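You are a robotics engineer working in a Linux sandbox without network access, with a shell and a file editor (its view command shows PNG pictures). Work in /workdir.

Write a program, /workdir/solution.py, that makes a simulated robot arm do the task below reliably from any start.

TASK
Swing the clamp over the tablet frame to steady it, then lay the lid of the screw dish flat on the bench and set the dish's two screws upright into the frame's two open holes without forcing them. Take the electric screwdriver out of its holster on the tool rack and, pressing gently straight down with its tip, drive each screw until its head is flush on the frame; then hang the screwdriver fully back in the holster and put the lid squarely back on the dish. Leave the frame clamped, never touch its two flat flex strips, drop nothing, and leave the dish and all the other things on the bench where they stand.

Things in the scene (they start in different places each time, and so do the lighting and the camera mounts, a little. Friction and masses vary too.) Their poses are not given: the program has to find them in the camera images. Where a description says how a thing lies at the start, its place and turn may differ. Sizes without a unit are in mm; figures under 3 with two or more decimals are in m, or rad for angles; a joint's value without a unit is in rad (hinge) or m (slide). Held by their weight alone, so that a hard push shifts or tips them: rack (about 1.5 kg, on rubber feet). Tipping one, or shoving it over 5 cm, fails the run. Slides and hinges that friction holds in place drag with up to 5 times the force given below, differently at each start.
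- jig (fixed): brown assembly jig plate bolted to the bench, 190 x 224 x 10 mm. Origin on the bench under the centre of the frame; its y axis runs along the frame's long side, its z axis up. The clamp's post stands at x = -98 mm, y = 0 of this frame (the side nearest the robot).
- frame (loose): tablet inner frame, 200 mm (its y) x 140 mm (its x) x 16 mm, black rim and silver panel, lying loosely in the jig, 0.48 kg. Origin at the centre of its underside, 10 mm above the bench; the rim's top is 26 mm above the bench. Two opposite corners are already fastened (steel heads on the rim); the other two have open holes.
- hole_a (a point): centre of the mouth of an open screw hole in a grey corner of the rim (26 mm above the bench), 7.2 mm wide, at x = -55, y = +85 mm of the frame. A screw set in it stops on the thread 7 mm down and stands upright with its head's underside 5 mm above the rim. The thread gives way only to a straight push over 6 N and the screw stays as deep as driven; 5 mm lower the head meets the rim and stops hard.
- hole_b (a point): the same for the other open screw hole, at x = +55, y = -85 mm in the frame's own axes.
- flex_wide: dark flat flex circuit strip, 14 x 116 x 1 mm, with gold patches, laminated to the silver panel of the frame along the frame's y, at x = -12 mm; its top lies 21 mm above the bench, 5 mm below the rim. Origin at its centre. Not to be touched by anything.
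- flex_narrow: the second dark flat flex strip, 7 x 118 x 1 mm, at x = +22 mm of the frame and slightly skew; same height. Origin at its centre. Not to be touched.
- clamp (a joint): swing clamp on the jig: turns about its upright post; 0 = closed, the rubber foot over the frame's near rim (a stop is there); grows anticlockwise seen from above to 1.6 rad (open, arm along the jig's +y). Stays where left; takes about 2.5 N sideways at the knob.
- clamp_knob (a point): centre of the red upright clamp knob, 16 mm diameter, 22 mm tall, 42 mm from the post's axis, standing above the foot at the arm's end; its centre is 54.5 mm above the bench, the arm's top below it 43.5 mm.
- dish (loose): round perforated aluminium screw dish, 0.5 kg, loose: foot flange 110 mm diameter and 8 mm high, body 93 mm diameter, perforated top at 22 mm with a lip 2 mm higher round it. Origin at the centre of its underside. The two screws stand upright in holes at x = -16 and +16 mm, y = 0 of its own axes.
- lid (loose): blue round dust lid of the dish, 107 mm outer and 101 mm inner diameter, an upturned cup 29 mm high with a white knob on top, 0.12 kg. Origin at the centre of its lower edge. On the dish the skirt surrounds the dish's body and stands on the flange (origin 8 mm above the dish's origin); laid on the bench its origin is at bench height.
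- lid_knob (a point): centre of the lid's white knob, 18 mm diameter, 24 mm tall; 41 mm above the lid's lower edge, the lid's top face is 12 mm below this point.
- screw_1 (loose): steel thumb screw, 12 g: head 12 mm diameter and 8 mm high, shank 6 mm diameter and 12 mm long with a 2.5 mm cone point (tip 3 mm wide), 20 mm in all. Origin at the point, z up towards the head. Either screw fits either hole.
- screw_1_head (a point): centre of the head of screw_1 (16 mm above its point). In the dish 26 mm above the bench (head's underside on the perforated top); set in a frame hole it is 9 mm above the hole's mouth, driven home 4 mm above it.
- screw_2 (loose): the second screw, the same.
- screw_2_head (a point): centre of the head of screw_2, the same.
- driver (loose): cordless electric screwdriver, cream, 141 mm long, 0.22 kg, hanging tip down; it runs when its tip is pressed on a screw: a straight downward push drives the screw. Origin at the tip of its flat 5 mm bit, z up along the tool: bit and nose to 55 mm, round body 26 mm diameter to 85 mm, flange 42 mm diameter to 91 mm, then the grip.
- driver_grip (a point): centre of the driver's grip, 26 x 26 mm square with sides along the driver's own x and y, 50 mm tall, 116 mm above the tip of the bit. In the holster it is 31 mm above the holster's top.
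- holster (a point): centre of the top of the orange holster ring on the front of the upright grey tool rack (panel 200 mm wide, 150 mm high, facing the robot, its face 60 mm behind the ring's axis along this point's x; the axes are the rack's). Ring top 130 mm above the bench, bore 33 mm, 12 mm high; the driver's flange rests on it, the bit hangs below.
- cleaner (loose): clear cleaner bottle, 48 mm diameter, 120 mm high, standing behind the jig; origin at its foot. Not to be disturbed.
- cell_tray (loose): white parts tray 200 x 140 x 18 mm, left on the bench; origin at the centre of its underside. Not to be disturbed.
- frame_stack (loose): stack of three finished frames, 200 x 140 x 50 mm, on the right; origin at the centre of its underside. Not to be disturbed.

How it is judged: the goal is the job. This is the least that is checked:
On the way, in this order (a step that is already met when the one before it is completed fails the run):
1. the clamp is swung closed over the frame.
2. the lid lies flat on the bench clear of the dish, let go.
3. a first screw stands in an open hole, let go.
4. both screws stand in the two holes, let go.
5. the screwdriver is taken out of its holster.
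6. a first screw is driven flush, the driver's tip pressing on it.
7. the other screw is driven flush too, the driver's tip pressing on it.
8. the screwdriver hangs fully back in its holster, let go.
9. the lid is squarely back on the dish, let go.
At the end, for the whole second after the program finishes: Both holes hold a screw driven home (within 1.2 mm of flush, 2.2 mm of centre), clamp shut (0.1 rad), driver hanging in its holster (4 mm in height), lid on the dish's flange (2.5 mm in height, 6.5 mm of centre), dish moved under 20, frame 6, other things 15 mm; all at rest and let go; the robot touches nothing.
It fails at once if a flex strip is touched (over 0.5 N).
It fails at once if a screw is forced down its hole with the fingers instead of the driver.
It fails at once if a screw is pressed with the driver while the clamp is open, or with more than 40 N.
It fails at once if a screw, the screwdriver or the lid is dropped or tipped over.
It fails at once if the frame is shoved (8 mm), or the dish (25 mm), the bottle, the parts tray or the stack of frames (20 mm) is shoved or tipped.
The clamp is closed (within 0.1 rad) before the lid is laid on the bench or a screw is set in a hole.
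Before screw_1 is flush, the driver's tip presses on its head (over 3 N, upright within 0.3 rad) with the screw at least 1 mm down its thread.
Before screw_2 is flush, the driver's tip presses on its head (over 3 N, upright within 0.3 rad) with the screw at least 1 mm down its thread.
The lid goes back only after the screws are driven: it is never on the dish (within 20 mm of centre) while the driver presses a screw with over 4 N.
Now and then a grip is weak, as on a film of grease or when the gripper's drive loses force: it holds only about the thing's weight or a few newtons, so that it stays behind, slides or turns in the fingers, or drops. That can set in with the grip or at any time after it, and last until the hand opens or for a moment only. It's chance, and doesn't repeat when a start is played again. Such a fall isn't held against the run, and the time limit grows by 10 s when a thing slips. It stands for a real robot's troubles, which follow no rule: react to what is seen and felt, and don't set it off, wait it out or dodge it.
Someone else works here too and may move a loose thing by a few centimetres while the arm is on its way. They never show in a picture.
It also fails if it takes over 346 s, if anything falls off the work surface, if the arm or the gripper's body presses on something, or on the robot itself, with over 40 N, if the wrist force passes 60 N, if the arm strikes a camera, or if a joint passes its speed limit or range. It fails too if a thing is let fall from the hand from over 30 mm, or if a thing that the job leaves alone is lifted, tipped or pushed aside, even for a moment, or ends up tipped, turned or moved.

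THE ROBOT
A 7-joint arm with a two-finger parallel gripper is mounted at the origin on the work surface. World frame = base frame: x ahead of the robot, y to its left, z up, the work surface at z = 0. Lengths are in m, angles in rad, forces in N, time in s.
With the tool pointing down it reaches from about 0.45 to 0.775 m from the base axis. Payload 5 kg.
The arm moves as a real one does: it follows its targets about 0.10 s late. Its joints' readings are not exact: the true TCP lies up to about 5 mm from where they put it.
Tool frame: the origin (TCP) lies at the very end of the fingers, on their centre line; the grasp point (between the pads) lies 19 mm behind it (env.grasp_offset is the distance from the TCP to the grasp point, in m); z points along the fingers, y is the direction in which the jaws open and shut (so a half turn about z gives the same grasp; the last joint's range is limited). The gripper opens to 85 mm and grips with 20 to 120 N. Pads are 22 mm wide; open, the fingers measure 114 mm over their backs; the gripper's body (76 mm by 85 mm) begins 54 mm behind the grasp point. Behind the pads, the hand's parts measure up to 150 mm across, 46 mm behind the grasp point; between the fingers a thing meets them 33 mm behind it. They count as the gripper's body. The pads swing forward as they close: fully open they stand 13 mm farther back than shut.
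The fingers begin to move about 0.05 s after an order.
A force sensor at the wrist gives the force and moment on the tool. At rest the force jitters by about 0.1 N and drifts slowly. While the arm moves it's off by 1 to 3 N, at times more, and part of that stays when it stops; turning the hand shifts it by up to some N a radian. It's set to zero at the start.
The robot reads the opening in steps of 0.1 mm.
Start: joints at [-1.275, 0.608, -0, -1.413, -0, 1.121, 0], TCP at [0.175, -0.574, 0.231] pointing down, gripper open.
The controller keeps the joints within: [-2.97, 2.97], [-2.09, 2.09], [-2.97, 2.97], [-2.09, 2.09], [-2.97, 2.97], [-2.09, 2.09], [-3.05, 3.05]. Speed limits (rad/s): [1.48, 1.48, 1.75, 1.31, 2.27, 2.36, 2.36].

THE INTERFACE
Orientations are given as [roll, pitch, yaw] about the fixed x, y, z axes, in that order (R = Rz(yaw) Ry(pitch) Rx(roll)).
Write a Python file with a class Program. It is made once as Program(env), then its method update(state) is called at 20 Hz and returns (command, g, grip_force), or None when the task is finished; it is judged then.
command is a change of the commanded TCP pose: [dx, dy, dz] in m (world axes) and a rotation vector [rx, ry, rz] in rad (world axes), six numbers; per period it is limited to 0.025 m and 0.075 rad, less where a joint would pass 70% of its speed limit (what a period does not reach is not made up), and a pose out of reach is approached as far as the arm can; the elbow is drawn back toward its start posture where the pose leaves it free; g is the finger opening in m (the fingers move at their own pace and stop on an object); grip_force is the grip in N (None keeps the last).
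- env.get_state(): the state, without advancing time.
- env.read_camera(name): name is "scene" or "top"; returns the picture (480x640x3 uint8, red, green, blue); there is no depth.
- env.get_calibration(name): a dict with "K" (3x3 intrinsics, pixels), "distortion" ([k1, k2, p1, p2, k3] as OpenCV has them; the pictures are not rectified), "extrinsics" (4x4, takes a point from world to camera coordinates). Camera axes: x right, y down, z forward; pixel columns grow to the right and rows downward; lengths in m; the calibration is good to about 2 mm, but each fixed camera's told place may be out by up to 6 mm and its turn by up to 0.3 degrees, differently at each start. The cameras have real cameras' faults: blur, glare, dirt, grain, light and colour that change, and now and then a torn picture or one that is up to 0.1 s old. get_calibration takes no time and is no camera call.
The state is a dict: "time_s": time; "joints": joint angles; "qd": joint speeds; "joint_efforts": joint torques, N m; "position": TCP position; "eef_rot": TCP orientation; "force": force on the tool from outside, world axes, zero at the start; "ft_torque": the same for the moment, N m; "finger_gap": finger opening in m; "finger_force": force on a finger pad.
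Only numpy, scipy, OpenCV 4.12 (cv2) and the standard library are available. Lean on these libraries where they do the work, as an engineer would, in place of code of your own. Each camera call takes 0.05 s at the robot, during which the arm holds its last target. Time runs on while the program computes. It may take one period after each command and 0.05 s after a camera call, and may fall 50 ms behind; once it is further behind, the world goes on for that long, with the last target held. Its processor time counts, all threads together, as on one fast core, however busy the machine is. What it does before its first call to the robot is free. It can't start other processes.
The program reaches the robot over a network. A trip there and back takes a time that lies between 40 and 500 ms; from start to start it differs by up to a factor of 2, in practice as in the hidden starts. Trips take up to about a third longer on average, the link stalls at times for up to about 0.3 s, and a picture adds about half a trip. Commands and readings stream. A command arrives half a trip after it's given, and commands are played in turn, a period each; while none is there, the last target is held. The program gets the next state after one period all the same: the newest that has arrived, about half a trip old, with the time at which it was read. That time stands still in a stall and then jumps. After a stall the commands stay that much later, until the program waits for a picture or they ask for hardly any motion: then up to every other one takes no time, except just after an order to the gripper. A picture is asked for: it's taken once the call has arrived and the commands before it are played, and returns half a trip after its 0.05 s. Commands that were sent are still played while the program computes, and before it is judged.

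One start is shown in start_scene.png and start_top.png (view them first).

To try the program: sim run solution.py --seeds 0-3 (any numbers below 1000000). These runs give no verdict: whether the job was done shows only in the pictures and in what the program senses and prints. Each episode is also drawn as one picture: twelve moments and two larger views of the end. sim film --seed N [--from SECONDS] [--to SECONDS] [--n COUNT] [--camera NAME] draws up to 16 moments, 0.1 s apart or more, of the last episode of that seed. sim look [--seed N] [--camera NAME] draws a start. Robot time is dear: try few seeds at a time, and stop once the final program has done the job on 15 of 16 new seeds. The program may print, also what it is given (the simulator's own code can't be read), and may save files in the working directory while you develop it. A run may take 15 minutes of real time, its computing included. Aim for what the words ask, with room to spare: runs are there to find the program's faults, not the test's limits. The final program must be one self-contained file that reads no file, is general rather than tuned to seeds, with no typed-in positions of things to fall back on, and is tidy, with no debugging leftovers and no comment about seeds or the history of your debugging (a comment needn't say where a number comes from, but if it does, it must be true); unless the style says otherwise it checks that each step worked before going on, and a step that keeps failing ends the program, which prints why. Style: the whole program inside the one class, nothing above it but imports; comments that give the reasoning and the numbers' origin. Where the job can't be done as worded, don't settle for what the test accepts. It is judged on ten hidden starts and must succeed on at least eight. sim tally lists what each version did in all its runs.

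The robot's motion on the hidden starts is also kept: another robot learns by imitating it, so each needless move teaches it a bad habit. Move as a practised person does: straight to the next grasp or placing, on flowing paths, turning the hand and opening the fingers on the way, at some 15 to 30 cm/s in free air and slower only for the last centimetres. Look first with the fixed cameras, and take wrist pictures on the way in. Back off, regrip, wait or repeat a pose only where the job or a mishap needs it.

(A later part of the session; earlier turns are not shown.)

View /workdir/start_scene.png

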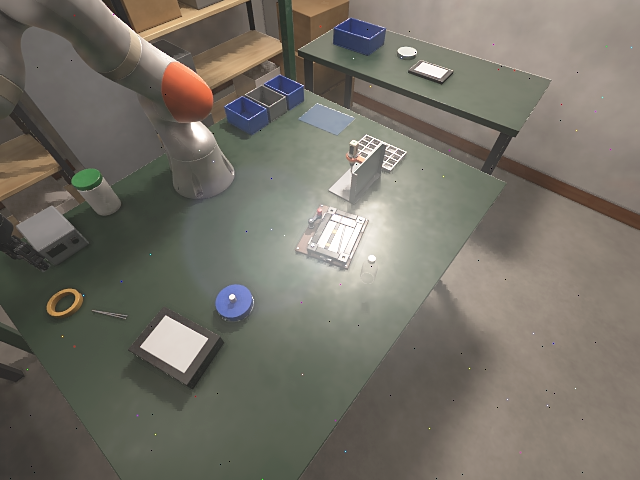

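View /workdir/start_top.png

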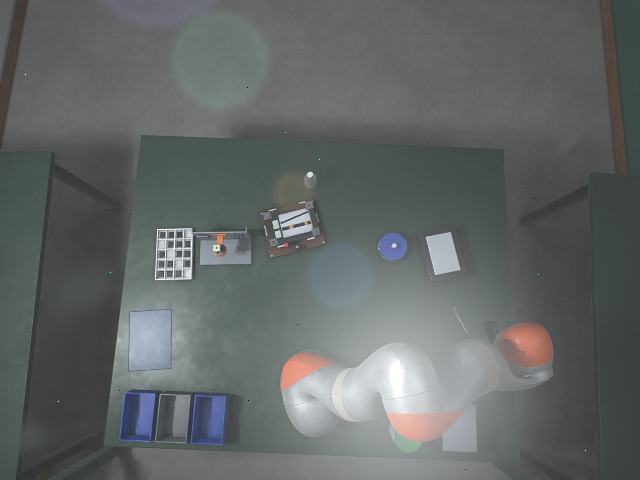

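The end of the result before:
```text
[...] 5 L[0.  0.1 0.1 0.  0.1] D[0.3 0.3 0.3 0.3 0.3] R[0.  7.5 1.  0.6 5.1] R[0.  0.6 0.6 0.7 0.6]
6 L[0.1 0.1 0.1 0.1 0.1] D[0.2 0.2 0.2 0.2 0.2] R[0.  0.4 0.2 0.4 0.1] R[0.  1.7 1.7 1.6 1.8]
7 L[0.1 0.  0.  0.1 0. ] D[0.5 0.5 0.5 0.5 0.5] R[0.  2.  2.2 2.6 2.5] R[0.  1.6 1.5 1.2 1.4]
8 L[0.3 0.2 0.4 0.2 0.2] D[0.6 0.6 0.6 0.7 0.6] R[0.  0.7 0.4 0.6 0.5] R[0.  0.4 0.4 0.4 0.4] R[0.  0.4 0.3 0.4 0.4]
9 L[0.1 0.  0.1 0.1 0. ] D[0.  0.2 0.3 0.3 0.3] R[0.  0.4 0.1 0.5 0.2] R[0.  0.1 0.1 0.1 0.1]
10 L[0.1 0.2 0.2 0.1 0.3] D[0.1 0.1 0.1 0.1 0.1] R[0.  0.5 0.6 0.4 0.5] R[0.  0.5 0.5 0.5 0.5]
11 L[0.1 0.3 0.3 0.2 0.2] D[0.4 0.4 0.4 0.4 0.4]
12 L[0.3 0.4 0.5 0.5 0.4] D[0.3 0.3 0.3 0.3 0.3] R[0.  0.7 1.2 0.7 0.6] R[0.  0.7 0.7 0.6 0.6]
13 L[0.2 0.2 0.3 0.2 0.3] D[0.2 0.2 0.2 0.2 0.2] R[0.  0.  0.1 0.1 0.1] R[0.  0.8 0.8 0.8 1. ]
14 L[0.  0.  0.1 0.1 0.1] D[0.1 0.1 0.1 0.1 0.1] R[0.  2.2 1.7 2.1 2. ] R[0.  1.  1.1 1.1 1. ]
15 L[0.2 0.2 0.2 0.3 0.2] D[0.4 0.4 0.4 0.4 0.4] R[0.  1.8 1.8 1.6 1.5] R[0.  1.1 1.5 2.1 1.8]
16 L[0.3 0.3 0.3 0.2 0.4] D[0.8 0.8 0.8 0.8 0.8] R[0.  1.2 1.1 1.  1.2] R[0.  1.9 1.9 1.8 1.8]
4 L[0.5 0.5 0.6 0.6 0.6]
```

```bash
cd /workdir; wc -l solution.py; awk 'length>120{print FNR": "length}' solution.py; sed -n 1,440p solution.py
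```

```bash
cd /workdir; sed -n 440,925p solution.py
```

```text
1284 solution.py
331: 135
505: 121
519: 121
673: 127
700: 121
from collections import deque

import cv2
import numpy as np


class Program:
    """Clamp a tablet frame, set and drive its two screws, and put everything back.

    Lengths are in mm, angles in rad, forces in N and moments in N mm; only update()
    speaks the robot's metres.
    """

    CAMERAS = ("top", "scene")
    PERIOD = 0.05
    CELL = 3.0                          # plan-view cell, a little under a pixel on the bench
    GREY, BLUE, ORANGE = (0.33, 0.33, 0.33), (-0.4, -0.6, 1.0), (1.0, -0.6, -0.4)   # colour mixes
    HOLES = ((-55, 85), (55, -85))      # in the frame's axes, from the task
    POST = (-98, 0)                     # the clamp's post in the jig's axes, from the task
    SPEED, ACCELERATION = 280.0, 700.0
    # The controller clips at 70 % of a joint's limit and at 1.5 rad/s of turn and never makes
    # up the loss, so paths keep to 60 % for joints 1, 2, 4, 6 and 7, and to 1.3 rad/s.
    RATES = np.r_[0.6 * np.array([1.48, 1.48, 1.31, 2.36, 2.36]), 1.3]
    DOWN = np.array([0, 0, -1.0, 0])
    POINT = 13.5                        # fingertips over a screw's point: its shank (12) + 1.5
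    BIT = 92.5                          # fingertips over the driver's tip: its flange's top (91) + 1.5
    TRIES = 5

    class GaveUp(Exception):
        """A step kept failing."""

    def __init__(self, env):
        cv2.setNumThreads(1)
        self.env = env
        self.cams = {}
        for cam in self.CAMERAS:
            told = env.get_calibration(cam)
            view = np.array(told["extrinsics"])
            self.cams[cam] = {"K": np.array(told["K"]), "distortion": np.array(told["distortion"]),
                              "R": view[:3, :3], "at": -1000 * view[:3, :3].T @ view[:3, 3]}
        self.build_shapes()
        self.pictures, self.hidden, self.plans, self.looked_from = {}, {}, {}, None
        # One sigma is taken as just over half the task's bounds: 3.5 mm and 0.17 degrees for a camera,
        # and 0.0025 rad for a joint (3 mm at the hand in all). Touching what the cameras saw has
        # shown more at the base joint, which gets 0.006.
        self.errors = np.zeros(18)
        self.doubt = np.diag(np.square(([3.5] * 3 + [0.003] * 3) * 2 + [0.006] + [0.0025] * 5))
        state = env.get_state()
        self.target = np.r_[1000 * np.array(state["position"]), state["eef_rot"][2]]
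        self.opening, self.squeeze = 85.0, 20.0
        self.sent, self.wrenches = deque(maxlen=30), deque(maxlen=10)
        self.lags, self.lag = deque(maxlen=200), 0.5
        self.unloaded = np.zeros(6)
        self.firm_grip, self.slipped = None, False
        self.jig, self.lid, self.dish, self.rack = {}, {}, {}, {}      # {camera: pose as seen}
        self.bottle, self.first_pictures = {}, {}
        self.lid_base = 8.0             # height of the lid's edge; None after a fall
        self.screws = [-16, 16]         # those still in the dish, along its x (from the task)
        self.dish_turn, self.dish_read = None, False
        self.seats = {}                 # {hole: the arm's x and y of the screw in it}
        self.driver_out, self.driver_askew = False, False
        self.job = self.work()

    def update(self, state):
        self.sense(state)
        try:
            pose = next(self.job, None)
        except self.GaveUp as reason:
            print(f"Stopped at {state['time_s']:.0f} s: {reason}")
            return None
        if pose is None:
            return None
        step, self.target = pose - self.target, np.array(pose)
        self.sent.appendleft(self.target[:3])
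        return np.r_[step[:3] / 1000, 0, 0, step[3]], self.opening / 1000, self.squeeze

    def sense(self, state):
        self.tip = 1000 * np.array(state["position"])
        self.gap, self.pad_force = 1000 * state["finger_gap"], state["finger_force"]
        self.wrenches.append(np.r_[state["force"], 1000 * np.array(state["ft_torque"])])
        self.load = self.wrenches[-1] - self.unloaded
        # The time from an order to its reading (link and arm together) shows in fast moves
        # as the age of the order that the reading matches.
        if len(self.sent) == self.sent.maxlen:
            age = np.linalg.norm(np.array(self.sent) - self.tip, axis=1)[:-1].argmin()
            if np.linalg.norm(self.sent[age] - self.sent[age + 1]) > 3:
                self.lags.append((age + 1) * self.PERIOD)
                self.lag = np.median(self.lags)
        # A sound grip reads within 3 % of the force ordered; weak ones lost 15 % or more.
        self.weak = self.firm_grip is not None and self.pad_force < 0.92 * self.firm_grip
        if self.weak:
            self.slipped = True

    # ----------------------------------------------------------------- the job

    def work(self):
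        self.survey()
        yield from self.insist(self.close_clamp)
        yield from self.insist(self.lay_lid_aside)
        # The far hole comes first, so that no screw is carried over one already standing.
        dish = self.reach(self.dish, 22)
        for hole in sorted(self.HOLES, key=lambda h: -np.linalg.norm(self.reach(self.on_jig(h), 26) - dish)):
            yield from self.insist(self.set_screw, hole)
        yield from self.insist(self.take_driver)
        # Likewise the far screw, which leaves the driver next to its holster.
        for hole in sorted(self.HOLES, key=lambda h: -np.linalg.norm(self.seats[h] - self.target[:2])):
            yield from self.insist(self.drive_screw, hole)
        yield from self.insist(self.hang_driver)
        yield from self.insist(self.cover_dish)
        print("Done: frame clamped, both screws flush, driver in its holster, lid on the dish.")

    def insist(self, step, *arguments):
        """Run a step until it works; a step returns what went wrong, or nothing."""
        for _ in range(self.TRIES):
            trouble = yield from step(*arguments)
            if not trouble:
                return
            print(f"{step.__name__}: {trouble}")
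        raise self.GaveUp(f"{step.__name__} failed {self.TRIES} times: {trouble}")

    def on_jig(self, point):
        return {cam: self.on(pose, point) for cam, pose in self.jig.items()}

    def jig_yaw(self):
        return np.mean([pose[2] for pose in self.jig.values()])

    def holster_pose(self):
        return self.reach(self.rack, 130), np.mean([pose[2] for pose in self.rack.values()])

    def close_clamp(self):
        """Straddle the knob and sweep it round with the inside of one finger, which needs no
        grip and cannot bind. Where the pad first meets the knob and where the knob meets its
        stop tie the cameras to the arm in two directions."""
        jig_yaw, angle = np.mean(list(self.jig.values()), 0)[2:]
        angle_doubt = 0.012 + np.ptp([pose[3] for pose in self.jig.values()]) / 2
        self.opening = 44.0
        play = self.opening / 2 - 8     # from a pad to the knob when that is midway

        def knob(swing):
            return self.on_jig(self.POST + 42 * self.heading(swing))

        def hand(swing, short, height=54):
            """The hand with its pushing pad `short` mm from the knob."""
            back = self.heading(jig_yaw + swing + np.pi / 2)
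            return (*(self.reach(knob(swing), 58) + (short - play) * back), height, jig_yaw + swing)

        def push(swing, distance, lead, threshold, noise):
            back = self.heading(jig_yaw + swing + np.pi / 2)
            if not (yield from self.feel(np.r_[-back, 0, 0], distance, lead, lambda: self.pad_force > threshold())):
                return False
            # The finger was measured to bend 0.13 mm per newton of its reading.
            felt = self.tip[:2] @ back + self.gap / 2 - 8 + 0.13 * self.pad_force
            place, effect = self.sighting(knob(swing), 58)
            return self.learn(back @ effect, felt - back @ place, noise)

        start = hand(angle, play)
        yield from self.move(*self.route(start[:2], 78, start[3], self.cruise(start[:2])), (*start, 70), blend=70)
        if not (yield from push(angle, 2 * play, 5.0, lambda: 0.3, 42 * angle_doubt)):
            return (yield from self.look_at_clamp("the knob is not where it was seen"))
        # Sweep to 11 mm short of the stop (3 sigma of its place), noting the hinge's drag.
        drag = []
        arc = [(*hand(swing, 0), 75) for swing in np.linspace(angle, min(angle, 0.4), 5)[1:]]
        for pose in self.move(*arc, (*hand(0, 11), 75)):
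            drag.append(self.pad_force)
            yield pose
        shut = yield from push(0, 24, 2.0, lambda: 1.25 * np.median(drag) + 1.5, 0.3)
        yield from self.move((*hand(0, 6), 80))
        return None if shut else (yield from self.look_at_clamp("its stop was not felt where it should be"))

    def look_at_clamp(self, trouble):
        """After an unexpected touch, see how far the clamp has swung."""
        yield from self.stand_aside(self.reach(self.on_jig(self.POST), 58))
        for cam, pose in self.jig.items():
            pose[3] = self.clamp_angle(cam, pose)
            self.jig[cam] = self.fit(cam, self.jig_model, pose, [0, 0, 0, 0.03])[0]
        return None if np.mean([pose[3] for pose in self.jig.values()]) < 0.04 else trouble

    def take_lid(self, yaw, measure):
        """Grip the lid's knob; returns the fingertips' height over the lid's edge, or None. If
        asked to measure, the fingertips first come to rest on the lid's top (29 over its edge),
        which gives the arm's error in height for the rest of the job."""
        height = self.lid_base + 29
        place = self.reach(self.lid, height)
        top = self.level(place, height)
        self.opening = 36.0
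        yield from self.move(*self.come_over(place, top + 45, yaw), (*place, top + 22, yaw),
                             (*place, top + (12 if self.lid_askew() else 2.5), yaw, 60))
        if measure:
            if not (yield from self.feel(self.DOWN, 22, 0.9, lambda: self.pad_force > 0.3)):
                return None
            # At this opening the fingertips stand 1 mm back, on the arc that gives 13 at 85.
            top = self.tip[2] + 1.0 + 0.05 * self.pad_force
            if not self.lid_askew():
                self.learn(self.arm_error(np.r_[place, top])[2], top - height, 0.2)
            yield from self.move(self.here(top + 2))
        if not (yield from self.grasp(18, 25.0)):
            yield from self.release(36.0)
            return None
        self.slipped = self.lid_askew()     # either way it is not known how it hangs
        return self.target[2] - top + 29

    def lid_askew(self):
        return self.lid_base not in (0, 8)      # neither on the bench nor on the dish's flange

    def move_lid(self, place, yaw, base, hanging):
        """Carry the gripped lid until its edge rests at height `base` at a place, and let go;
        returns what went wrong, or nothing."""
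        start, goal = self.target, (*place, self.level(place, base) + hanging, yaw)
        high = yield from self.set_down(goal, self.cruise(place, hanging, 54), 22,
                                        back=None if self.lid_askew() else start)
        yield from self.release(36.0)
        if np.linalg.norm(self.target[:2] - start[:2]) < 30:
            return "the lid slipped as it was lifted"
        self.lid = {cam: self.expect(cam, self.target[:2], base + 29) for cam in self.CAMERAS}
        if high is None or high > 2:
            self.lid_base = None
            return "the lid slipped on the way or did not come to rest at the right height"
        self.lid_base = base
        return None

    def lay_lid_aside(self):
        yield from self.go_to_lid()
        if self.lid_base == 0:
            return None
        before, spot = self.lid, self.free_spot()
        place = self.reach(before, 37)
        yaw = self.target[3]
        if self.lid_askew():        # it leans on the dish: open the jaws across the slope
            yaw = self.nearest_yaw(np.arctan2(*(place - self.reach(self.dish, 22))[::-1]))
        quarter = -np.pi / 2 if yaw > np.arctan2(spot[1], spot[0]) else np.pi / 2
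        yaw = self.clear_yaw([(*place, 0), (*spot, quarter)], yaw)
        hanging = yield from self.take_lid(yaw, measure=True)
        if hanging is None:
            return "the lid's knob was not gripped firmly"
        picked = self.target
        trouble = yield from self.move_lid(spot, yaw + quarter, 0, hanging)
        if trouble or not self.screws:
            return trouble
        laid = self.target
        yield from self.approach([self.dish_patch(), self.lid_patch()], self.jig_yaw(), 26.0)
        if not (yield from self.find(self.refind_lid, spot)):
            raise self.GaveUp("the lid is not to be seen where it was laid")
        self.learn_from_lid(before, picked, laid)
        return None

    def learn_from_lid(self, on_dish, picked, laid):
        """The jaws centre the knob, so the lid lies exactly on their line where it was let go.
        Its offset along the pads is unknown but the same as when it was picked up a quarter
        turn earlier. Together that ties the cameras to the arm in x and y beside the dish."""
        (before, was), (after, now) = self.sighting(on_dish, 37), self.sighting(self.lid, 29)
        jaws, pads, pads_before = (self.heading(a) for a in (laid[3] + np.pi / 2, laid[3], picked[3]))
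        self.learn(jaws @ now, jaws @ (laid[:2] - after), 0.3)
        if not self.slipped:
            self.learn(pads @ now - pads_before @ was,
                       pads @ (laid[:2] - after) - pads_before @ (picked[:2] - before), 0.4)

    def take_screw(self, yaw):
        """Grip the next screw's head, as near to this yaw as may be; returns what went wrong."""
        yield from self.approach([self.dish_patch()], yaw, 26.0)
        yield from self.find_screws()
        place = self.reach(self.dish, 22) + self.screws[0] * self.heading(self.dish_turn)
        line = self.nearest_yaw(self.dish_turn, yaw)
        grip = self.level(place, 10 + self.POINT)       # in the dish the point is 10 over the bench
        if self.dish_read:
            # Turned 0.7 rad from the screws' line, a pad still clears the other head by 7 mm.
            yaw = self.clear_yaw([(*place, 0)], yaw, line + np.linspace(-0.7, 0.7, 29) if self.screws[1:] else None)
            yield from self.move(*self.come_over(place, grip + 50, yaw), (*place, grip + 18, yaw),
                                 (*place, grip, yaw, 50))
        else:
            # The line is only roughly known: open wide across it, so that the jaws take up
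            # the error, and feel the way down past the head.
            self.opening = 40.0
            yield from self.move(*self.come_over(place, grip + 50, line), (*place, grip + 22, line),
                                 (*place, grip + 7, line, 50))
            if (yield from self.feel(self.DOWN, 7, 0.8, lambda: self.pad_force > 0.3)):
                self.dish_turn += np.pi / 3
                return "a finger came down on a screw"
        # The least force: at the very tips more splays the pads, which squeezes a greasy head out.
        if (yield from self.grasp(12, 20.0)):
            return None
        if not self.dish_read and not self.holding():
            self.dish_turn += np.pi / 3
        yield from self.release(26.0)
        return "the screw was not gripped firmly"

    def set_screw(self, hole):
        seat = self.reach(self.on_jig(hole), 26)
        yaw = self.clear_yaw([(*seat, 0)], self.jig_yaw())
        mouth = self.level(seat, 26 + self.POINT)
        trouble = yield from self.take_screw(yaw)
        if trouble:
            return trouble
        start, cruise = self.target, self.cruise(seat, self.POINT)
        if not (yield from self.carry(self.here(start[2] + 14, 80), *self.route(seat, mouth + 16, yaw, cruise),
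                                      (*seat, mouth + 1.5, yaw, 45))):
            if self.holding():      # it may have slid down by the 6.5 mm of head that were gripped
                if np.linalg.norm(self.target[:2] - seat) < 10:
                    cruise = 0
                yield from self.carry(*self.route(seat, mouth + 7, yaw, cruise), wary=False)
            elif np.linalg.norm(self.target[:2] - start[:2]) < 60:
                yield from self.release(26.0)
                return "the screw stayed behind"
        if self.holding():
            yield from self.enter_hole(mouth)
        if not self.holding() and not (yield from self.fell_into_hole(seat, mouth)):
            raise self.GaveUp("a screw slipped out on the way, and one lying loose cannot be picked up")
        # What the hand had to correct is as likely the screw's place in the grip as the hole's.
        self.seats[hole] = (self.target[:2] + seat) / 2
        self.screws.pop(0)
        yield from self.release(26.0)
        return None

    def fell_into_hole(self, seat, mouth):
        """A screw lost just over its hole may well stand in it: feel for its head."""
        yield from self.release(26.0)
        if np.linalg.norm(self.target[:2] - seat) > 10:
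            return False
        yield from self.move((*seat, min(self.target[2], mouth + 8), self.target[3], 60))
        if (yield from self.feel(self.DOWN, self.target[2] - mouth + 5.5, 0.8, lambda: self.pad_force > 0.3)):
            return False
        return (yield from self.grasp(12, 20.0))

    def enter_hole(self, mouth):
        """Lower the screw 5.5 mm into the hole, 1.5 short of the thread, so that the fingers
        never load it. If the cone meets the hole's edge, the side force points to the centre;
        if the point lands on the rim, try around."""
        centre = self.target[:2]
        around = [radius * self.heading(a) for radius, n in ((2.6, 6), (5.0, 12))
                  for a in np.linspace(0, 2 * np.pi, n, endpoint=False)]
        for _ in range(30):
            if not (yield from self.feel(self.DOWN, self.target[2] - mouth + 5.5, 1.3 if self.weak else 0.7 if self.slipped else 1.0)):
                return
            height = self.tip[2]
            if height < mouth - (1.0 if self.slipped else 4.5):      # on the thread
                yield from self.move(self.here(height + 0.3))
                return
            yield from self.hold(self.lag)
            # The moments are far less noisy than the forces; the lever, 228 mm, was measured.
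            side = np.array([-self.load[4], self.load[3]]) / 228
            if np.linalg.norm(side) > 0.4 * self.load[2]:
                place, lift = self.target[:2] + 0.9 * side / np.linalg.norm(side), 0.3
            elif around:
                place, lift = centre + around.pop(0), 1.0
            else:
                break
            yield from self.move(self.here(height + lift), (*place, height + lift, self.target[3]))
            yield from self.hold(self.lag)
        raise self.GaveUp("the screw does not enter its hole")

    def take_driver(self):
        """The jaws open along the rack's panel, square to the grip."""
        place, yaw = self.holster_pose()
        if np.linalg.norm(self.target[:2] - place) > 5:
            yield from self.approach([(place, 24, 150)], yaw, 50.0)
            if not (yield from self.find(self.refind_rack, place)):
                raise self.GaveUp("the rack is no longer to be seen")
            place, yaw = self.holster_pose()
        grip = self.level(place, 45 + self.BIT)     # hanging, its tip is 45 over the bench
        stops = [(*place, 205, yaw), (*place, grip + 20, yaw, 150)] if self.target[2] > 205 else []
        if self.driver_askew:       # it may hang 3.5 mm off along the pads: centre it that way first
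            yield from self.move(*stops, (*place, grip + 15, yaw + np.pi / 2, 100), blend=15)
            yield from self.grasp(26, 20.0)
            yield from self.release(50.0)
            stops, self.driver_askew = [(*place, grip + 15, yaw)], False
        yield from self.move(*stops, (*place, grip, yaw, 60), blend=15)
        if not (yield from self.grasp(26, 80.0)):
            yield from self.release(50.0)
            return "the driver was not gripped firmly"
        self.driver_out = True
        return None

    def drive_screw(self, hole):
        if self.slipped:        # a weak grip lets the driver tilt when it is pressed: take it afresh
            yield from self.hang_driver()
            yield from self.insist(self.take_driver)
        seat, yaw = self.seats[hole], self.target[3]
        flush = self.level(seat, 34 + self.BIT)     # the rim at 26 and 8 of head
        stops = self.route(seat, flush + 22, yaw, self.cruise(seat, self.BIT, 30))
        if not (yield from self.carry(*stops, (*seat, flush + 6.5, yaw, 50))):
            return "the driver slipped in the fingers"
        running = []

        def stopped():
            """The thread runs at a steady force (6 N, at most 30); the head then stops hard."""
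            if self.tip[2] < met - 1.0:
                running.append(self.load[2])
            near = self.tip[2] < flush + 1.0 or self.tip[2] < met - 4.5
            return self.slipped or self.load[2] > min(33, np.median(running or 6) + (3 if near else 27))

        found = yield from self.feel(self.DOWN, 9, 1.0)
        met = self.tip[2]
        if not found or not (yield from self.feel(self.DOWN, 7, 0.9, stopped)) or self.slipped:
            self.slipped = self.driver_askew = True
            return "the driver slipped or missed the screw"
        # The tool and the head were measured to give 0.04 mm per newton.
        proud = self.tip[2] + 0.04 * self.load[2] - flush
        return None if proud < 0.6 or met - self.tip[2] > 4.8 else f"the screw stops {proud:.1f} mm short of flush"

    def hang_driver(self):
        if not self.driver_out:     # it was let go in doubt: only a fresh grip shows that it hangs
            yield from self.insist(self.take_driver)
        place, yaw = self.holster_pose()
        if np.linalg.norm(self.target[:2] - place) > 30:
            cruise = self.cruise(place, self.BIT + 30 * self.slipped, 30)
            if (yield from self.carry(*self.route(place, cruise, yaw, cruise), wary=False)):
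                self.look(["scene"])
                self.refind_rack()
                place, yaw = self.holster_pose()
            elif np.linalg.norm(self.target[:2] - place) > 60:
                raise self.GaveUp("the driver slipped out on the way, and cannot be picked up lying down")
        high = yield from self.set_down((*place, self.level(place, 45 + self.BIT), yaw), self.target[2], 48)
        yield from self.release(50.0)
        self.driver_out = False
        return None if high is not None and high < 2 else "the driver did not come to rest at the holster's height"

    def cover_dish(self):
        yield from self.go_to_lid()
        if self.lid_askew():
            yield from self.insist(self.lay_lid_aside)
            return "the lid lay askew and had to be laid flat first"
        if self.lid_base == 0:
            if not (yield from self.find(self.refind_dish, self.reach(self.dish, 22))):
                raise self.GaveUp("the dish is no longer to be seen")
            place = self.reach(self.dish, 22)
            yaw = self.clear_yaw([(*self.reach(self.lid, 29), 0), (*place, 0)], self.target[3])
            hanging = yield from self.take_lid(yaw, measure=False)
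            if hanging is None:
                return "the lid's knob was not gripped firmly"
            # Only with its skirt round the dish's body can it come to rest at the flange's height.
            trouble = yield from self.move_lid(place, yaw, 8, hanging)
            if trouble:
                return trouble
            yield from self.move(self.here(120))
        return None

    # ---------------------------------------------------------- finding things

    def survey(self):
        """Find the lid, the rack and the jig anywhere in the arm's reach, in both cameras."""
        middle, reach = np.array([590.0, 0.0]), (210, 510)
```

```text
        middle, reach = np.array([590.0, 0.0]), (210, 510)
        for _ in range(self.TRIES):
            self.look(count=2)
            self.first_pictures = dict(self.pictures)
            lid, rack = self.lid_model(8), self.rack_model(True)
            self.lid = self.refine(lid, self.search(lid, middle, reach, 75, 37, self.BLUE)[0], [1, 1, 0], 0.6)
            ring = self.sighting(self.search(rack, middle, reach, 66, 130, self.ORANGE)[0], 130)[0]
            rough = self.search(rack, ring, 24, 120, 130, self.GREY, np.arange(-0.56, 0.6, 0.08))[0]
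            self.rack = self.refine(rack, rough, [1, 1, 0.01], 0.35)
            rough = self.search(self.jig_model, middle, reach, 102, 22, self.GREY, np.arange(-0.72, 0.8, 0.12))[0]
            rough = self.refine(self.jig_model, rough, [1.5, 1.5, 0.02], 0.5)
            rough = {cam: np.r_[pose, self.clamp_angle(cam, pose)] for cam, pose in rough.items()}
            self.jig = self.refine(self.jig_model, rough, [1, 1, 0.01, 0.03], 0.72)
            if self.lid and self.rack and self.jig:
                break
        else:
            raise self.GaveUp("the cameras do not show the jig, the lid and the rack")
        self.dish = self.lid
        # The noises are the scatter between the cameras' fits.
        self.learn_pair(self.lid, 37, 0.4)
        for hole in self.HOLES:
            self.learn_pair(self.on_jig(hole), 22, 0.4)
        self.learn_pair(self.rack, 120, 1.0)
        # The bottle only has to be avoided, so one clear view of its white cap will do.
        behind = self.reach(self.jig, 22) + [200, 0]
        seen, score = max((self.search(self.bottle_model, behind, (105, 240), 30, 120, self.GREY, cams=[cam])
                           for cam in self.CAMERAS), key=lambda result: result[1])
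        self.bottle = seen if score > 0.75 else {}

    def refine(self, model, rough, steps, least):
        """Fit a model in each camera; keep the views in which it explains the picture."""
        fits = {cam: self.fit(cam, model, pose, steps) for cam, pose in rough.items()}
        return {cam: pose for cam, (pose, explained, _) in fits.items() if explained > least}

    def clamp_angle(self, cam, jig):
        """The reddest point on the knob's circle."""
        angles = np.arange(-0.1, 1.75, 0.03)
        arc = self.on(jig, self.POST) + 42 * self.heading(jig[2] + angles).T
        pixels = np.float32(self.project(cam, np.c_[arc, np.full(len(arc), 58)]))
        colours = cv2.remap(cv2.blur(self.pictures[cam], (3, 3)), pixels[None], None, cv2.INTER_LINEAR)[0]
        return angles[np.argmax(colours @ [1, -1.3, 0.3])]

    def lid_patch(self):
        """Centre, half width and height of what must be in view to find the lid."""
        return self.reach(self.lid, 33), 39, 33

    def dish_patch(self):
        return self.reach(self.dish, 22), 39, 22

    def vantage(self, patches, yaw):
        """The hand pose nearest over the first patch from which the scene camera sees them all."""
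        place, _, height = patches[0]
        away = np.arctan2(*(place - self.cams["scene"]["at"][:2])[::-1])
        spots = [place] + [place + distance * self.heading(away + angle)
                           for distance in range(20, 181, 20) for angle in (0, 0.8, -0.8, 1.6, -1.6)]
        hands = [np.r_[spot, max(height + 80, 135) + rise, yaw]
                 for spot in spots for rise in (0, 50) if 430 < np.linalg.norm(spot) < 775]
        # By length of the way there and on; the second part counts more, to look as late as may be.
        hands.sort(key=lambda hand: np.linalg.norm(hand[:3] - self.target[:3])
                   + 2 * np.linalg.norm(hand[:3] - np.r_[place, height]))
        return next((hand for hand in hands if all(self.in_view("scene", hand, *patch) > 0.95 for patch in patches)),
                    hands[0])

    def approach(self, patches, yaw, opening):
        """Go to a thing and look at it from as near as possible: it may have been moved."""
        if not (np.array_equal(self.target, self.looked_from) and np.linalg.norm(self.target[:2] - patches[0][0]) < 200):
            view = self.vantage(patches, yaw)
            yield from self.move(*self.route(view[:2], *view[2:], self.cruise(view[:2])), opening=opening, blend=55)
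            self.look(["scene"])
            if np.linalg.norm(1000 * np.array(self.env.get_state()["position"]) - self.target[:3]) > 6:
                yield from self.settle()
        self.opening = opening

    def stand_aside(self, place):
        """Swing just far enough for both cameras to see a place, and look with both."""
        radius, azimuth = np.clip(np.linalg.norm(self.target[:2]), 480, 600), np.arctan2(place[1], place[0])
        hands = [np.r_[radius * self.heading(azimuth + swing), 215, self.target[3]]
                 for swing in np.arange(-0.9, 0.95, 0.1)]
        hands.sort(key=lambda hand: np.linalg.norm(hand[:2] - self.target[:2]))
        hand = next((hand for hand in hands if all(self.in_view(cam, hand, place, 66, 22) == 1 for cam in self.CAMERAS)),
                    hands[-1])
        yield from self.move(*self.route(hand[:2], *hand[2:], 0), blend=55)
        self.look(count=2)

    def come_over(self, place, height, yaw):
        """Stops from where the hand last looked to a pose over a thing: one straight slant if
        it is near, else across and down."""
        if np.linalg.norm(self.target[:2] - place) < 110 and self.cruise(place) < 100:
            return [(*place, height, yaw)]
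        return self.route(place, height, yaw, self.cruise(place))

    def find(self, refind, place):
        """Try the picture just taken; then another (it may have been torn or overexposed);
        then, as glare can blind the scene camera, make way for the top one."""
        if refind():
            return True
        if "top" not in self.pictures:
            self.look(["scene"])
            if refind():
                return True
        yield from self.stand_aside(place)
        return refind()

    def refind(self, known, model, half, height, tint, least, yaw=None):
        """Fit a thing in its old place, and search 90 mm around that. It has been moved only if
        the new place explains the pictures' edges better: glare can mislead the search."""
        place, steps = self.reach(known, height), [1, 1, 0 if yaw is None else 0.01]
        before = {cam: np.r_[self.expect(cam, place, height), yaw or 0] for cam in self.pictures}
        fits = {cam: self.fit(cam, model, pose, steps) for cam, pose in before.items()}
        yaws = (0.0,) if yaw is None else yaw + np.linspace(-0.3, 0.3, 7)
        rough, score = self.search(model, before["scene"][:2], 90, half, height, tint, yaws)
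        if score > 0.4 and np.linalg.norm(self.reach(rough, height) - place) > 6:
            others = {cam: self.fit(cam, model, pose, steps, rounds=15) for cam, pose in rough.items()}
            if np.mean([others[cam][2] - fits[cam][2] for cam in fits]) > 0.02:
                fits = others
        found = {cam: pose for cam, (pose, explained, _) in fits.items() if explained > least}
        return found

    def refind_lid(self):
        found = self.refind(self.lid, self.lid_model(self.lid_base), 75, self.lid_base + 29, self.BLUE, 0.55)
        self.lid = found or self.lid
        return bool(found)

    def go_to_lid(self):
        """Bring the hand near the lid and find out where and how that lies now."""
        place = self.reach(self.lid, 33)
        if self.lid_base is not None:
            patches = [self.lid_patch()] + [self.dish_patch()] * (self.lid_base == 0)
            yield from self.approach(patches, self.target[3], 36.0)
            seen = yield from self.find(self.refind_lid, place)
            moved = np.linalg.norm(self.reach(self.lid, 33) - place) > 6      # its play on the dish is 4
            if seen and not (moved and self.slipped):
                if moved and self.lid_base == 8:
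                    self.dish = self.lid
                return
        # It fell. Its height is the one at which the two cameras agree on its place.
        yield from self.stand_aside(place)
        model = self.lid_model(0)
        seen = self.refine(model, self.search(model, place, 210, 75, 33, self.BLUE)[0], [1, 1, 0], 0.4)
        if len(seen) < 2:
            raise self.GaveUp("the lid is no longer to be seen")

        def raised(base):
            return {cam: self.unproject(cam, self.project(cam, np.r_[pose[:2], 29][None]), base + 29)[0]
                    for cam, pose in seen.items()}

        base = min(range(50), key=lambda base: np.linalg.norm(
            np.subtract(*(self.reach({cam: spot}, base + 29) for cam, spot in raised(base).items()))))
        off_dish = np.linalg.norm(self.reach(raised(base), base + 29) - self.reach(self.dish, 22))
        self.lid_base = 0 if base < 3 and off_dish > 115 else 8 if base < 11 and off_dish < 6 else base + 0.5
        self.lid = raised(self.lid_base)

    def refind_rack(self):
        """Unless it has really moved, the first, unobstructed views of the rack stay in use."""
        place, yaw = self.holster_pose()
        found = self.refind(self.rack, self.rack_model(not self.driver_out), 66, 130, self.ORANGE, 0.3, yaw)
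        if found and np.linalg.norm(self.reach(found, 130) - place) > 8:
            self.rack = found
        return bool(found)

    def refind_dish(self):
        """By its outline, which is good to about 1 mm, and better by its perforations if they show."""
        found = self.refind(self.dish, self.dish_model, 69, 22, self.GREY, 0.55)
        if found and np.linalg.norm(self.reach(found, 22) - self.reach(self.dish, 22)) > 2.2:
            self.dish, self.dish_read = found, False
        for cam, pose in found.items():
            grid, strength, heads = self.read_perforations(cam, pose[:2])
            # Noise alone gives a strength of about 1 each way, and bare places a disturbance of 1.
            if strength.min() < 2 or strength.sum() < 5.5:
                continue
            self.dish = {cam: grid}
            # Evidence for each quarter turn; the screw at -16 is taken first.
            evidence = np.log(heads + 1) + (np.log(np.roll(heads, 2) + 1) if self.screws[1:] else 0)
            quarter = evidence.argmax()
            if evidence[quarter] > evidence[[quarter - 1, quarter - 3]].max() + 0.7:
                self.dish_turn, self.dish_read = grid[2] + quarter * np.pi / 2, True
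        return bool(found)

    def find_screws(self):
        """Find the line on which the screws stand. Where glare hides the perforations from both
        cameras, go by the two opposite spots that stand out most in all the pictures taken."""
        angles = np.linspace(0, 2 * np.pi, 120, endpoint=False)
        spots, was_read = np.zeros(len(angles)), self.dish_read

        def read():
            if not self.refind_dish():
                return False
            for cam, picture in self.pictures.items():
                pixels, _ = self.dish_pixels(cam, self.expect(cam, self.reach(self.dish, 22), 22), 32)
                points = self.unproject(cam, pixels, 25) - self.expect(cam, self.reach(self.dish, 22), 25)
                grey = picture[pixels[:, 1], pixels[:, 0]].mean(1)
                odd = abs(grey - np.median(grey)) / (grey.std() + 1)
                apart = np.linalg.norm(points[:, :, None] - 16 * self.heading(angles), axis=1)
                spots[:] += (odd - odd.mean()) @ np.exp(-(apart / 7) ** 2)
            return self.dish_read or (self.dish_turn is not None and not was_read)

        if not (yield from self.find(read, self.reach(self.dish, 22))):
            if not spots.any():
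                raise self.GaveUp("the dish is no longer to be seen")
            if self.dish_turn is None:
                self.dish_turn = angles[np.sqrt(spots - spots.min()).reshape(2, -1).sum(0).argmax()]

    def dish_pixels(self, cam, centre, radius):
        """The pixels that show the dish's top within a radius, and where on it they lie."""
        middle = self.project(cam, np.r_[centre, 22]).astype(int)
        pixels = np.clip(np.mgrid[-22:23, -22:23].reshape(2, -1).T + middle, 0, [639, 479])
        points = self.unproject(cam, pixels, 22) - centre
        inside = np.linalg.norm(points, axis=1) < radius
        return pixels[inside], points[inside]

    def read_perforations(self, cam, centre):
        """The screws hardly stand out, but the perforations do: in the pictures they form an
        8 mm square grid along the dish's axes with a hole at the centre. Its direction and
        phase give the pose up to quarter turns. Returns that pose, the grid's signal to noise
        ratio, and how badly the grid is disturbed at the four places a head can be."""
        wave = 2 * np.pi / 8
        pixels, points = self.dish_pixels(cam, centre, 38)
        grey = self.pictures[cam][pixels[:, 1], pixels[:, 0]].mean(1)
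        dark = (grey.mean() - grey) / (grey.std() + 1e-6)
        angles = np.linspace(0, np.pi, 314, endpoint=False)
        waves = (dark @ np.exp(1j * wave * points @ self.heading(angles))).reshape(2, -1)
        # Aliases are as strong as the grid, but rarely in phase with the dish's outline.
        best = (abs(waves) + 0.5 * waves.real).sum(0).argmax()
        yaw, phases = angles[best], np.angle(waves[:, best])
        shift = self.turn(yaw) @ phases / wave
        u, v = (wave * (points - shift) @ self.turn(yaw)).T
        basis = np.c_[np.ones(len(u)), points, np.cos(u), np.cos(v), np.cos(u + v), np.cos(u - v),
                      np.cos(2 * u), np.cos(2 * v)]
        level = self.unproject(cam, pixels, 26) - centre - shift
        heads = [np.linalg.norm(level - 16 * self.heading(yaw + k * np.pi / 2), axis=1) < 8 for k in range(4)]
        bare = ~np.any(heads, 0)
        misfit = (dark - basis @ np.linalg.lstsq(basis[bare], dark[bare], rcond=None)[0]) ** 2
        strength = abs(waves[:, best]) / np.sqrt(len(dark))
        return np.r_[centre + shift, yaw], strength, np.array([misfit[h].mean() for h in heads]) / (misfit[bare].mean() + 1e-6)

    def free_spot(self):
        """The nearest bare bench for the lid: within reach, 25 mm clear of the dish, away from
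        the jig and the rack, and with no edges in either camera's picture within 80 mm."""
        dish = self.reach(self.dish, 22)
        half = 360
        cells = np.moveaxis(np.mgrid[-half:half + 1:self.CELL, -half:half + 1:self.CELL], 0, -1)
        distance, radius = np.linalg.norm(cells, axis=2), np.linalg.norm(cells + dish, axis=2)
        cost = np.where((distance > 135) & (distance < 280) & (radius > 450) & (radius < 740), distance, np.inf)
        for seen, centre, size in ((self.jig, (-15, 0), (95, 112)), (self.rack, (20, 0), (90, 130))):
            pose = next(iter(seen.values()))
            outside = np.maximum(abs((cells + dish - self.on(pose, centre)) @ self.turn(pose[2])) - size, 0)
            cost[np.linalg.norm(outside, axis=2) < 80] = np.inf
        for x, y, size, _ in self.tall_things()[-1:]:       # the bottle: room for the hand at any yaw
            cost += 5 * np.maximum(size + 100 - np.linalg.norm(cells + dish - [x, y], axis=2), 0)
        # Where the bench glares in the scene camera, the lid would too.
        pixels = self.plan_pixels("scene", self.expect("scene", dish, 29), half, 29)
        shine = cv2.blur(cv2.remap(self.first_pictures["scene"], pixels, None, cv2.INTER_LINEAR).min(2), (31, 31))
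        cost += 100 * np.clip(shine / np.median(shine) - 1.2, 0, 1)
        views = [(cam, picture, None) for cam, picture in self.first_pictures.items()]
        for cam, picture, hidden in views + [("scene", self.pictures["scene"], self.hidden["scene"])]:
            pixels = self.plan_pixels(cam, self.expect(cam, dish, 0), half, 0)
            plan = cv2.GaussianBlur(np.log(cv2.remap(picture, pixels, None, cv2.INTER_LINEAR) + 20), (0, 0), 1.2)
            edges = np.linalg.norm(plan - cv2.GaussianBlur(plan, (0, 0), 2.5), axis=2)
            busy = np.uint8(edges > max(0.04, 4 * np.median(edges)))
            if hidden is not None:
                busy[cv2.remap(cv2.dilate(np.uint8(hidden), np.ones((15, 15))), pixels, None, cv2.INTER_NEAREST) > 0] = 0
            _, patch, stats, _ = cv2.connectedComponentsWithStats(busy)
            busy[stats[patch, cv2.CC_STAT_AREA] < 25] = 0      # specks and dead pixels
            room = self.CELL * cv2.distanceTransform(1 - busy, cv2.DIST_L2, 5)
            cost += 0.15 * np.maximum(90 - room, 0) ** 2
        return dish + cells[np.unravel_index(cost.argmin(), cost.shape)]

    # ------------------------------------------------------------------ motion
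    # A hand pose is (x, y, z, yaw), the tool pointing down; the jaws open along yaw + 90
    # degrees. Every routine is a generator that yields one hand pose per period.

    def move(self, *stops, opening=None, blend=40.0):
        """Flow through stops (x, y, z, yaw[, speed]) with rounded corners, as fast as the
        speed, the acceleration and the joints allow. The fingers go to `opening` once the
        first stop is passed."""
        poses = np.array([self.target] + [stop[:4] for stop in stops], float)
        speeds = [stop[4] if len(stop) > 4 else self.SPEED for stop in stops]
        scale = np.array([1, 1, 1, 100])        # a radian of yaw counts as 100 mm of path
        lengths = np.linalg.norm(np.diff(poses, axis=0) * scale, axis=1) + 1e-6
        path, limit, leg = [poses[:1]], [[speeds[0]]], [[0]]
        for i, speed in enumerate(speeds):
            start, corner = path[-1][-1], poses[i + 1]
            cut = min(blend, lengths[i] / 2, lengths[i + 1] / 2) if i + 1 < len(speeds) else 0
            entry = corner + (poses[i] - corner) * cut / lengths[i]
            pieces = [(np.linspace(start, entry, int(lengths[i]) + 6)[1:], speed, i)]
            if cut:
                leave = corner + (poses[i + 2] - corner) * cut / lengths[i + 1]
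                t = np.linspace(0, 1, 2 * int(cut) + 5)[1:, None]
                before, after = np.split((1 - t) ** 2 * entry + 2 * t * (1 - t) * corner + t ** 2 * leave, 2)
                pieces += [(before, speed, i), (after, speeds[i + 1], i + 1)]
            for points, pace, number in pieces:
                path.append(points)
                limit.append([pace] * len(points))
                leg.append([number] * len(points))
        path, limit, leg = np.vstack(path), np.concatenate(limit), np.concatenate(leg)
        keep = np.r_[True, np.linalg.norm(np.diff(path, axis=0) * scale, axis=1) > 1e-4]
        path, limit, leg = path[keep], limit[keep], leg[keep]
        if len(path) < 3:
            return
        s = np.r_[0, np.cumsum(np.linalg.norm(np.diff(path, axis=0) * scale, axis=1))]
        joints = self.posture(path[:, :3])[0]
        rates = np.gradient(np.c_[joints, joints[:, 0] - path[:, 3], path[:, 3]], s, axis=0)
        curvature = np.linalg.norm(np.gradient(np.gradient(path * scale, s, axis=0), s, axis=0), axis=1)
        square = np.min([limit ** 2.0, (self.RATES / (abs(rates) + 1e-9)).min(1) ** 2,
                         self.ACCELERATION / (curvature + 1e-9)], 0)
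        square[[0, -1]] = 0
        gained = 2 * self.ACCELERATION * s      # v^2 changes by at most 2 a ds, forward and back
        square = np.minimum(gained + np.minimum.accumulate(square - gained),
                            np.minimum.accumulate((square + gained)[::-1])[::-1] - gained)
        pace = np.sqrt(np.maximum(square, 0))
        times = np.r_[0, np.cumsum(2 * np.diff(s) / (pace[1:] + pace[:-1]))]
        for t in np.linspace(0, times[-1], int(times[-1] / self.PERIOD) + 2)[1:]:
            if opening is not None and np.interp(t, times, leg) >= min(1, leg[-1]):
                self.opening = opening
            yield np.array([np.interp(t, times, column) for column in path.T])

    def hold(self, seconds):
        for _ in range(round(seconds / self.PERIOD)):
            yield self.target

    def here(self, height, speed=SPEED):
        """A stop straight above or below the hand."""
        return (*self.target[:2], height, self.target[3], speed)

    def tall_things(self):
        """Rows of x, y, radius and height: the rack's panel, the holster, the bottle."""
        place, yaw = self.holster_pose()
        things = [(*self.on(np.r_[place, yaw], (70, y)), 15, 150) for y in range(-90, 91, 20)]
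        things.append((*place, 24, 130 if self.driver_out else 186))
        if self.bottle:
            things.append((*self.reach(self.bottle, 120), 24, 120))
        return np.array(things)

    def cruise(self, place, hanging=0.0, radius=25.0):
        """Hand height for going to a place with something of this radius hanging this far below
        the fingertips: 15 mm over all that is on the way, and always over the clamp's knob (65.5),
        or over the bottle's height (120) if that was not found."""
        things = self.tall_things()
        line = np.linspace(self.target[:2], place, 60)
        room = np.linalg.norm(line[:, None] - things[:, :2], axis=2).min(0) - things[:, 2]
        under_load = things[room < radius + 20, 3].max(initial=65.5 if self.bottle else 120)
        under_hand = things[room < 90, 3].max(initial=0)     # 75 wide each way from 45 up
        return max(under_load + hanging, under_hand - 45) + 15

    def route(self, place, height, yaw, cruise):
        """Stops up, across and down to a pose, bowed out where a straight line would come nearer
        to the base than the arm reaches (450)."""
        cruise = max(cruise, height, self.target[2])
        stops = [self.here(cruise)] if cruise > self.target[2] + 1 else []
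        line = np.linspace((*self.target[:2], cruise, self.target[3]), (*place, cruise, yaw), 21)
        radii = np.linalg.norm(line[:, :2], axis=1)
        if radii.min() < min(450, radii[0], radii[-1]) - 5:
            stretch = 465 / radii.min()
            stops.append(line[radii.argmin()] * [stretch, stretch, 1, 1])
        stops.append(line[-1])
        return stops + ([(*place, height, yaw)] if cruise > height + 1 else [])

    def clear_yaw(self, places, wanted, choices=None):
        """The yaw nearest to the wanted one at which the hand (86 by 150) stays 12 mm clear of
        the tall things, or as clear as it can. Places are (x, y, extra turn there)."""
        things = self.tall_things()

        def cost(yaw):
            room = 12
            for *place, extra in places:
                outside = np.maximum(abs((things[:, :2] - place) @ self.turn(yaw + extra)) - [43, 75], 0)
                room = min(room, (np.linalg.norm(outside, axis=1) - things[:, 2]).min())
            return abs(yaw - wanted) - room

        return min(wanted + np.linspace(-1.5, 1.5, 31) if choices is None else choices, key=cost)

    def settle(self):
        """Wait for the arm, and take over its reading if the controller has dropped some motion."""
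        yield from self.hold(self.lag + 0.5)
        if np.linalg.norm(self.tip - self.target[:3]) > 1.5 and self.pad_force == 0:
            self.target = np.r_[self.tip, self.target[3]]

    def nearest_yaw(self, yaw, to=None):
        """A half turn gives the same grasp: take the nearer one."""
        to = self.target[3] if to is None else to
        return to + (yaw - to + np.pi / 2) % np.pi - np.pi / 2

    def feel(self, way, distance, lead, touched=None):
        """Creep along `way` until something is touched (by default: pushes the hand up), and say
        whether it was. News of a touch is `lag` old, so the pace is set to run on by only `lead`
        mm; the hand was measured to push 15 to 30 N/mm downward and 7 N/mm sideways."""
        start, sent, waited = self.target, 0.0, 0.0
        before = np.median(self.wrenches, 0)[2]
        while waited < self.lag + 1.0 and self.holding():
            done = (self.tip - start[:3]) @ way[:3]
            recent = np.array(self.wrenches)
            if touched:
                if touched():
                    return True
            elif np.median(recent[-3:, 2]) > before + 8:
                return True
            else:
                # The sensor's zero wanders by a few N, a touch comes at once: compare with the
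                # last half second. Until the hand has arrived the reading is too rough for that.
                self.unloaded = np.median(recent[:-3], 0)
                if done > 0.1 and recent[-1, 2] > self.unloaded[2] + 2.8:
                    return True
            if done > distance - lead / 2:
                return False
            # Wait out a stall of the link, allowing for the arm's own give (30 N/mm).
            if sent < distance and sent - max(done, 0) < 1.4 * lead + abs(self.load[2]) / 30:
                sent, waited = min(sent + lead * self.PERIOD / self.lag, distance), 0.0
            else:
                waited += self.PERIOD
            yield start + way * sent
        return False

    def grasp(self, width, force):
        """Close on a thing and say whether it is held firmly. The pads give, so the opening
        reads up to 2 mm less than the thing's width."""
        self.opening, self.squeeze = 0.0, force
        steady = 0
        for _ in range(round((self.lag + 1.2) / self.PERIOD)):
            yield self.target
            steady = steady + 1 if self.pad_force > 0.93 * force and abs(self.gap + 1 - width) < 2.5 else 0
            if steady == 2:
                self.firm_grip, self.slipped = force, False
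                return True
            if self.gap < 2:
                break
        return False

    def release(self, opening):
        self.firm_grip, self.opening = None, opening
        yield from self.hold(0.25)      # 0.05 s to start, then about 150 mm/s

    def holding(self):
        """False once the fingers have closed on air (the thinnest thing gripped is 12 mm)."""
        return self.gap > 4

    def carry(self, *stops, blend=30.0, wary=True):
        """Move with a thing in the hand. Brake and return False if the fingers close on air
        or, when wary, if the grip is felt to slip."""
        for pose in self.move(*stops, blend=blend):
            if not self.holding() or (wary and self.slipped):
                step = pose - self.target
                for share in (0.8, 0.6, 0.4, 0.2):
                    yield self.target + share * step
                yield from self.hold(self.lag)      # till the readings tell if the thing is still there
                return False
            yield pose
        return True

    def set_down(self, goal, cruise, slide, back=None):
        """Carry the thing in the hand at height `cruise` to the hand pose `goal` and lower it
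        till it rests. Returns how far above the goal that was, or None if it was lost or rests
        on nothing. If the grip slips within 30 mm of the pose `back`, it goes back there. A grip
        that slipped and caught again may hold the thing up to `slide` mm lower."""
        def over(pose, height, speed=self.SPEED):
            return (*pose[:2], height, pose[3], speed)

        if not self.slipped:
            stops = self.route(goal[:2], min(goal[2] + slide, cruise), goal[3], cruise)
            yield from self.carry(*stops, over(goal, goal[2] + 1.5, 60))
        if self.slipped and self.holding():
            if back is not None and np.linalg.norm(self.target[:2] - back[:2]) < 30:
                goal = back
            if np.linalg.norm(self.target[:2] - goal[:2]) < 30:
                cruise = self.target[2]
            yield from self.carry(*self.route(goal[:2], min(goal[2] + slide, cruise), goal[3], cruise), wary=False)
            if self.weak:       # then it slides back harmlessly
                yield from self.carry(over(goal, goal[2] + 1.5, 30), wary=False)
        if not self.holding():
            return None
        rests = yield from self.feel(self.DOWN, self.target[2] - goal[2] + 5, 1.1 if self.slipped else 0.7)
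        return self.tip[2] - goal[2] if rests else None

    # ------------------------------------------------------------------ shapes
    # Things are modelled as upright prisms. Sizes are the task's; details it does not
    # give (stops, bolts, chips, rack foot, holster arm) and the colours were measured
    # in the camera pictures.

    @staticmethod
    def turn(angle):
        return np.array([[np.cos(angle), -np.sin(angle)], [np.sin(angle), np.cos(angle)]])

    @staticmethod
    def heading(angle):
        return np.array([np.cos(angle), np.sin(angle)])

    def rect(self, x, y, length, width, angle=0.0):
```

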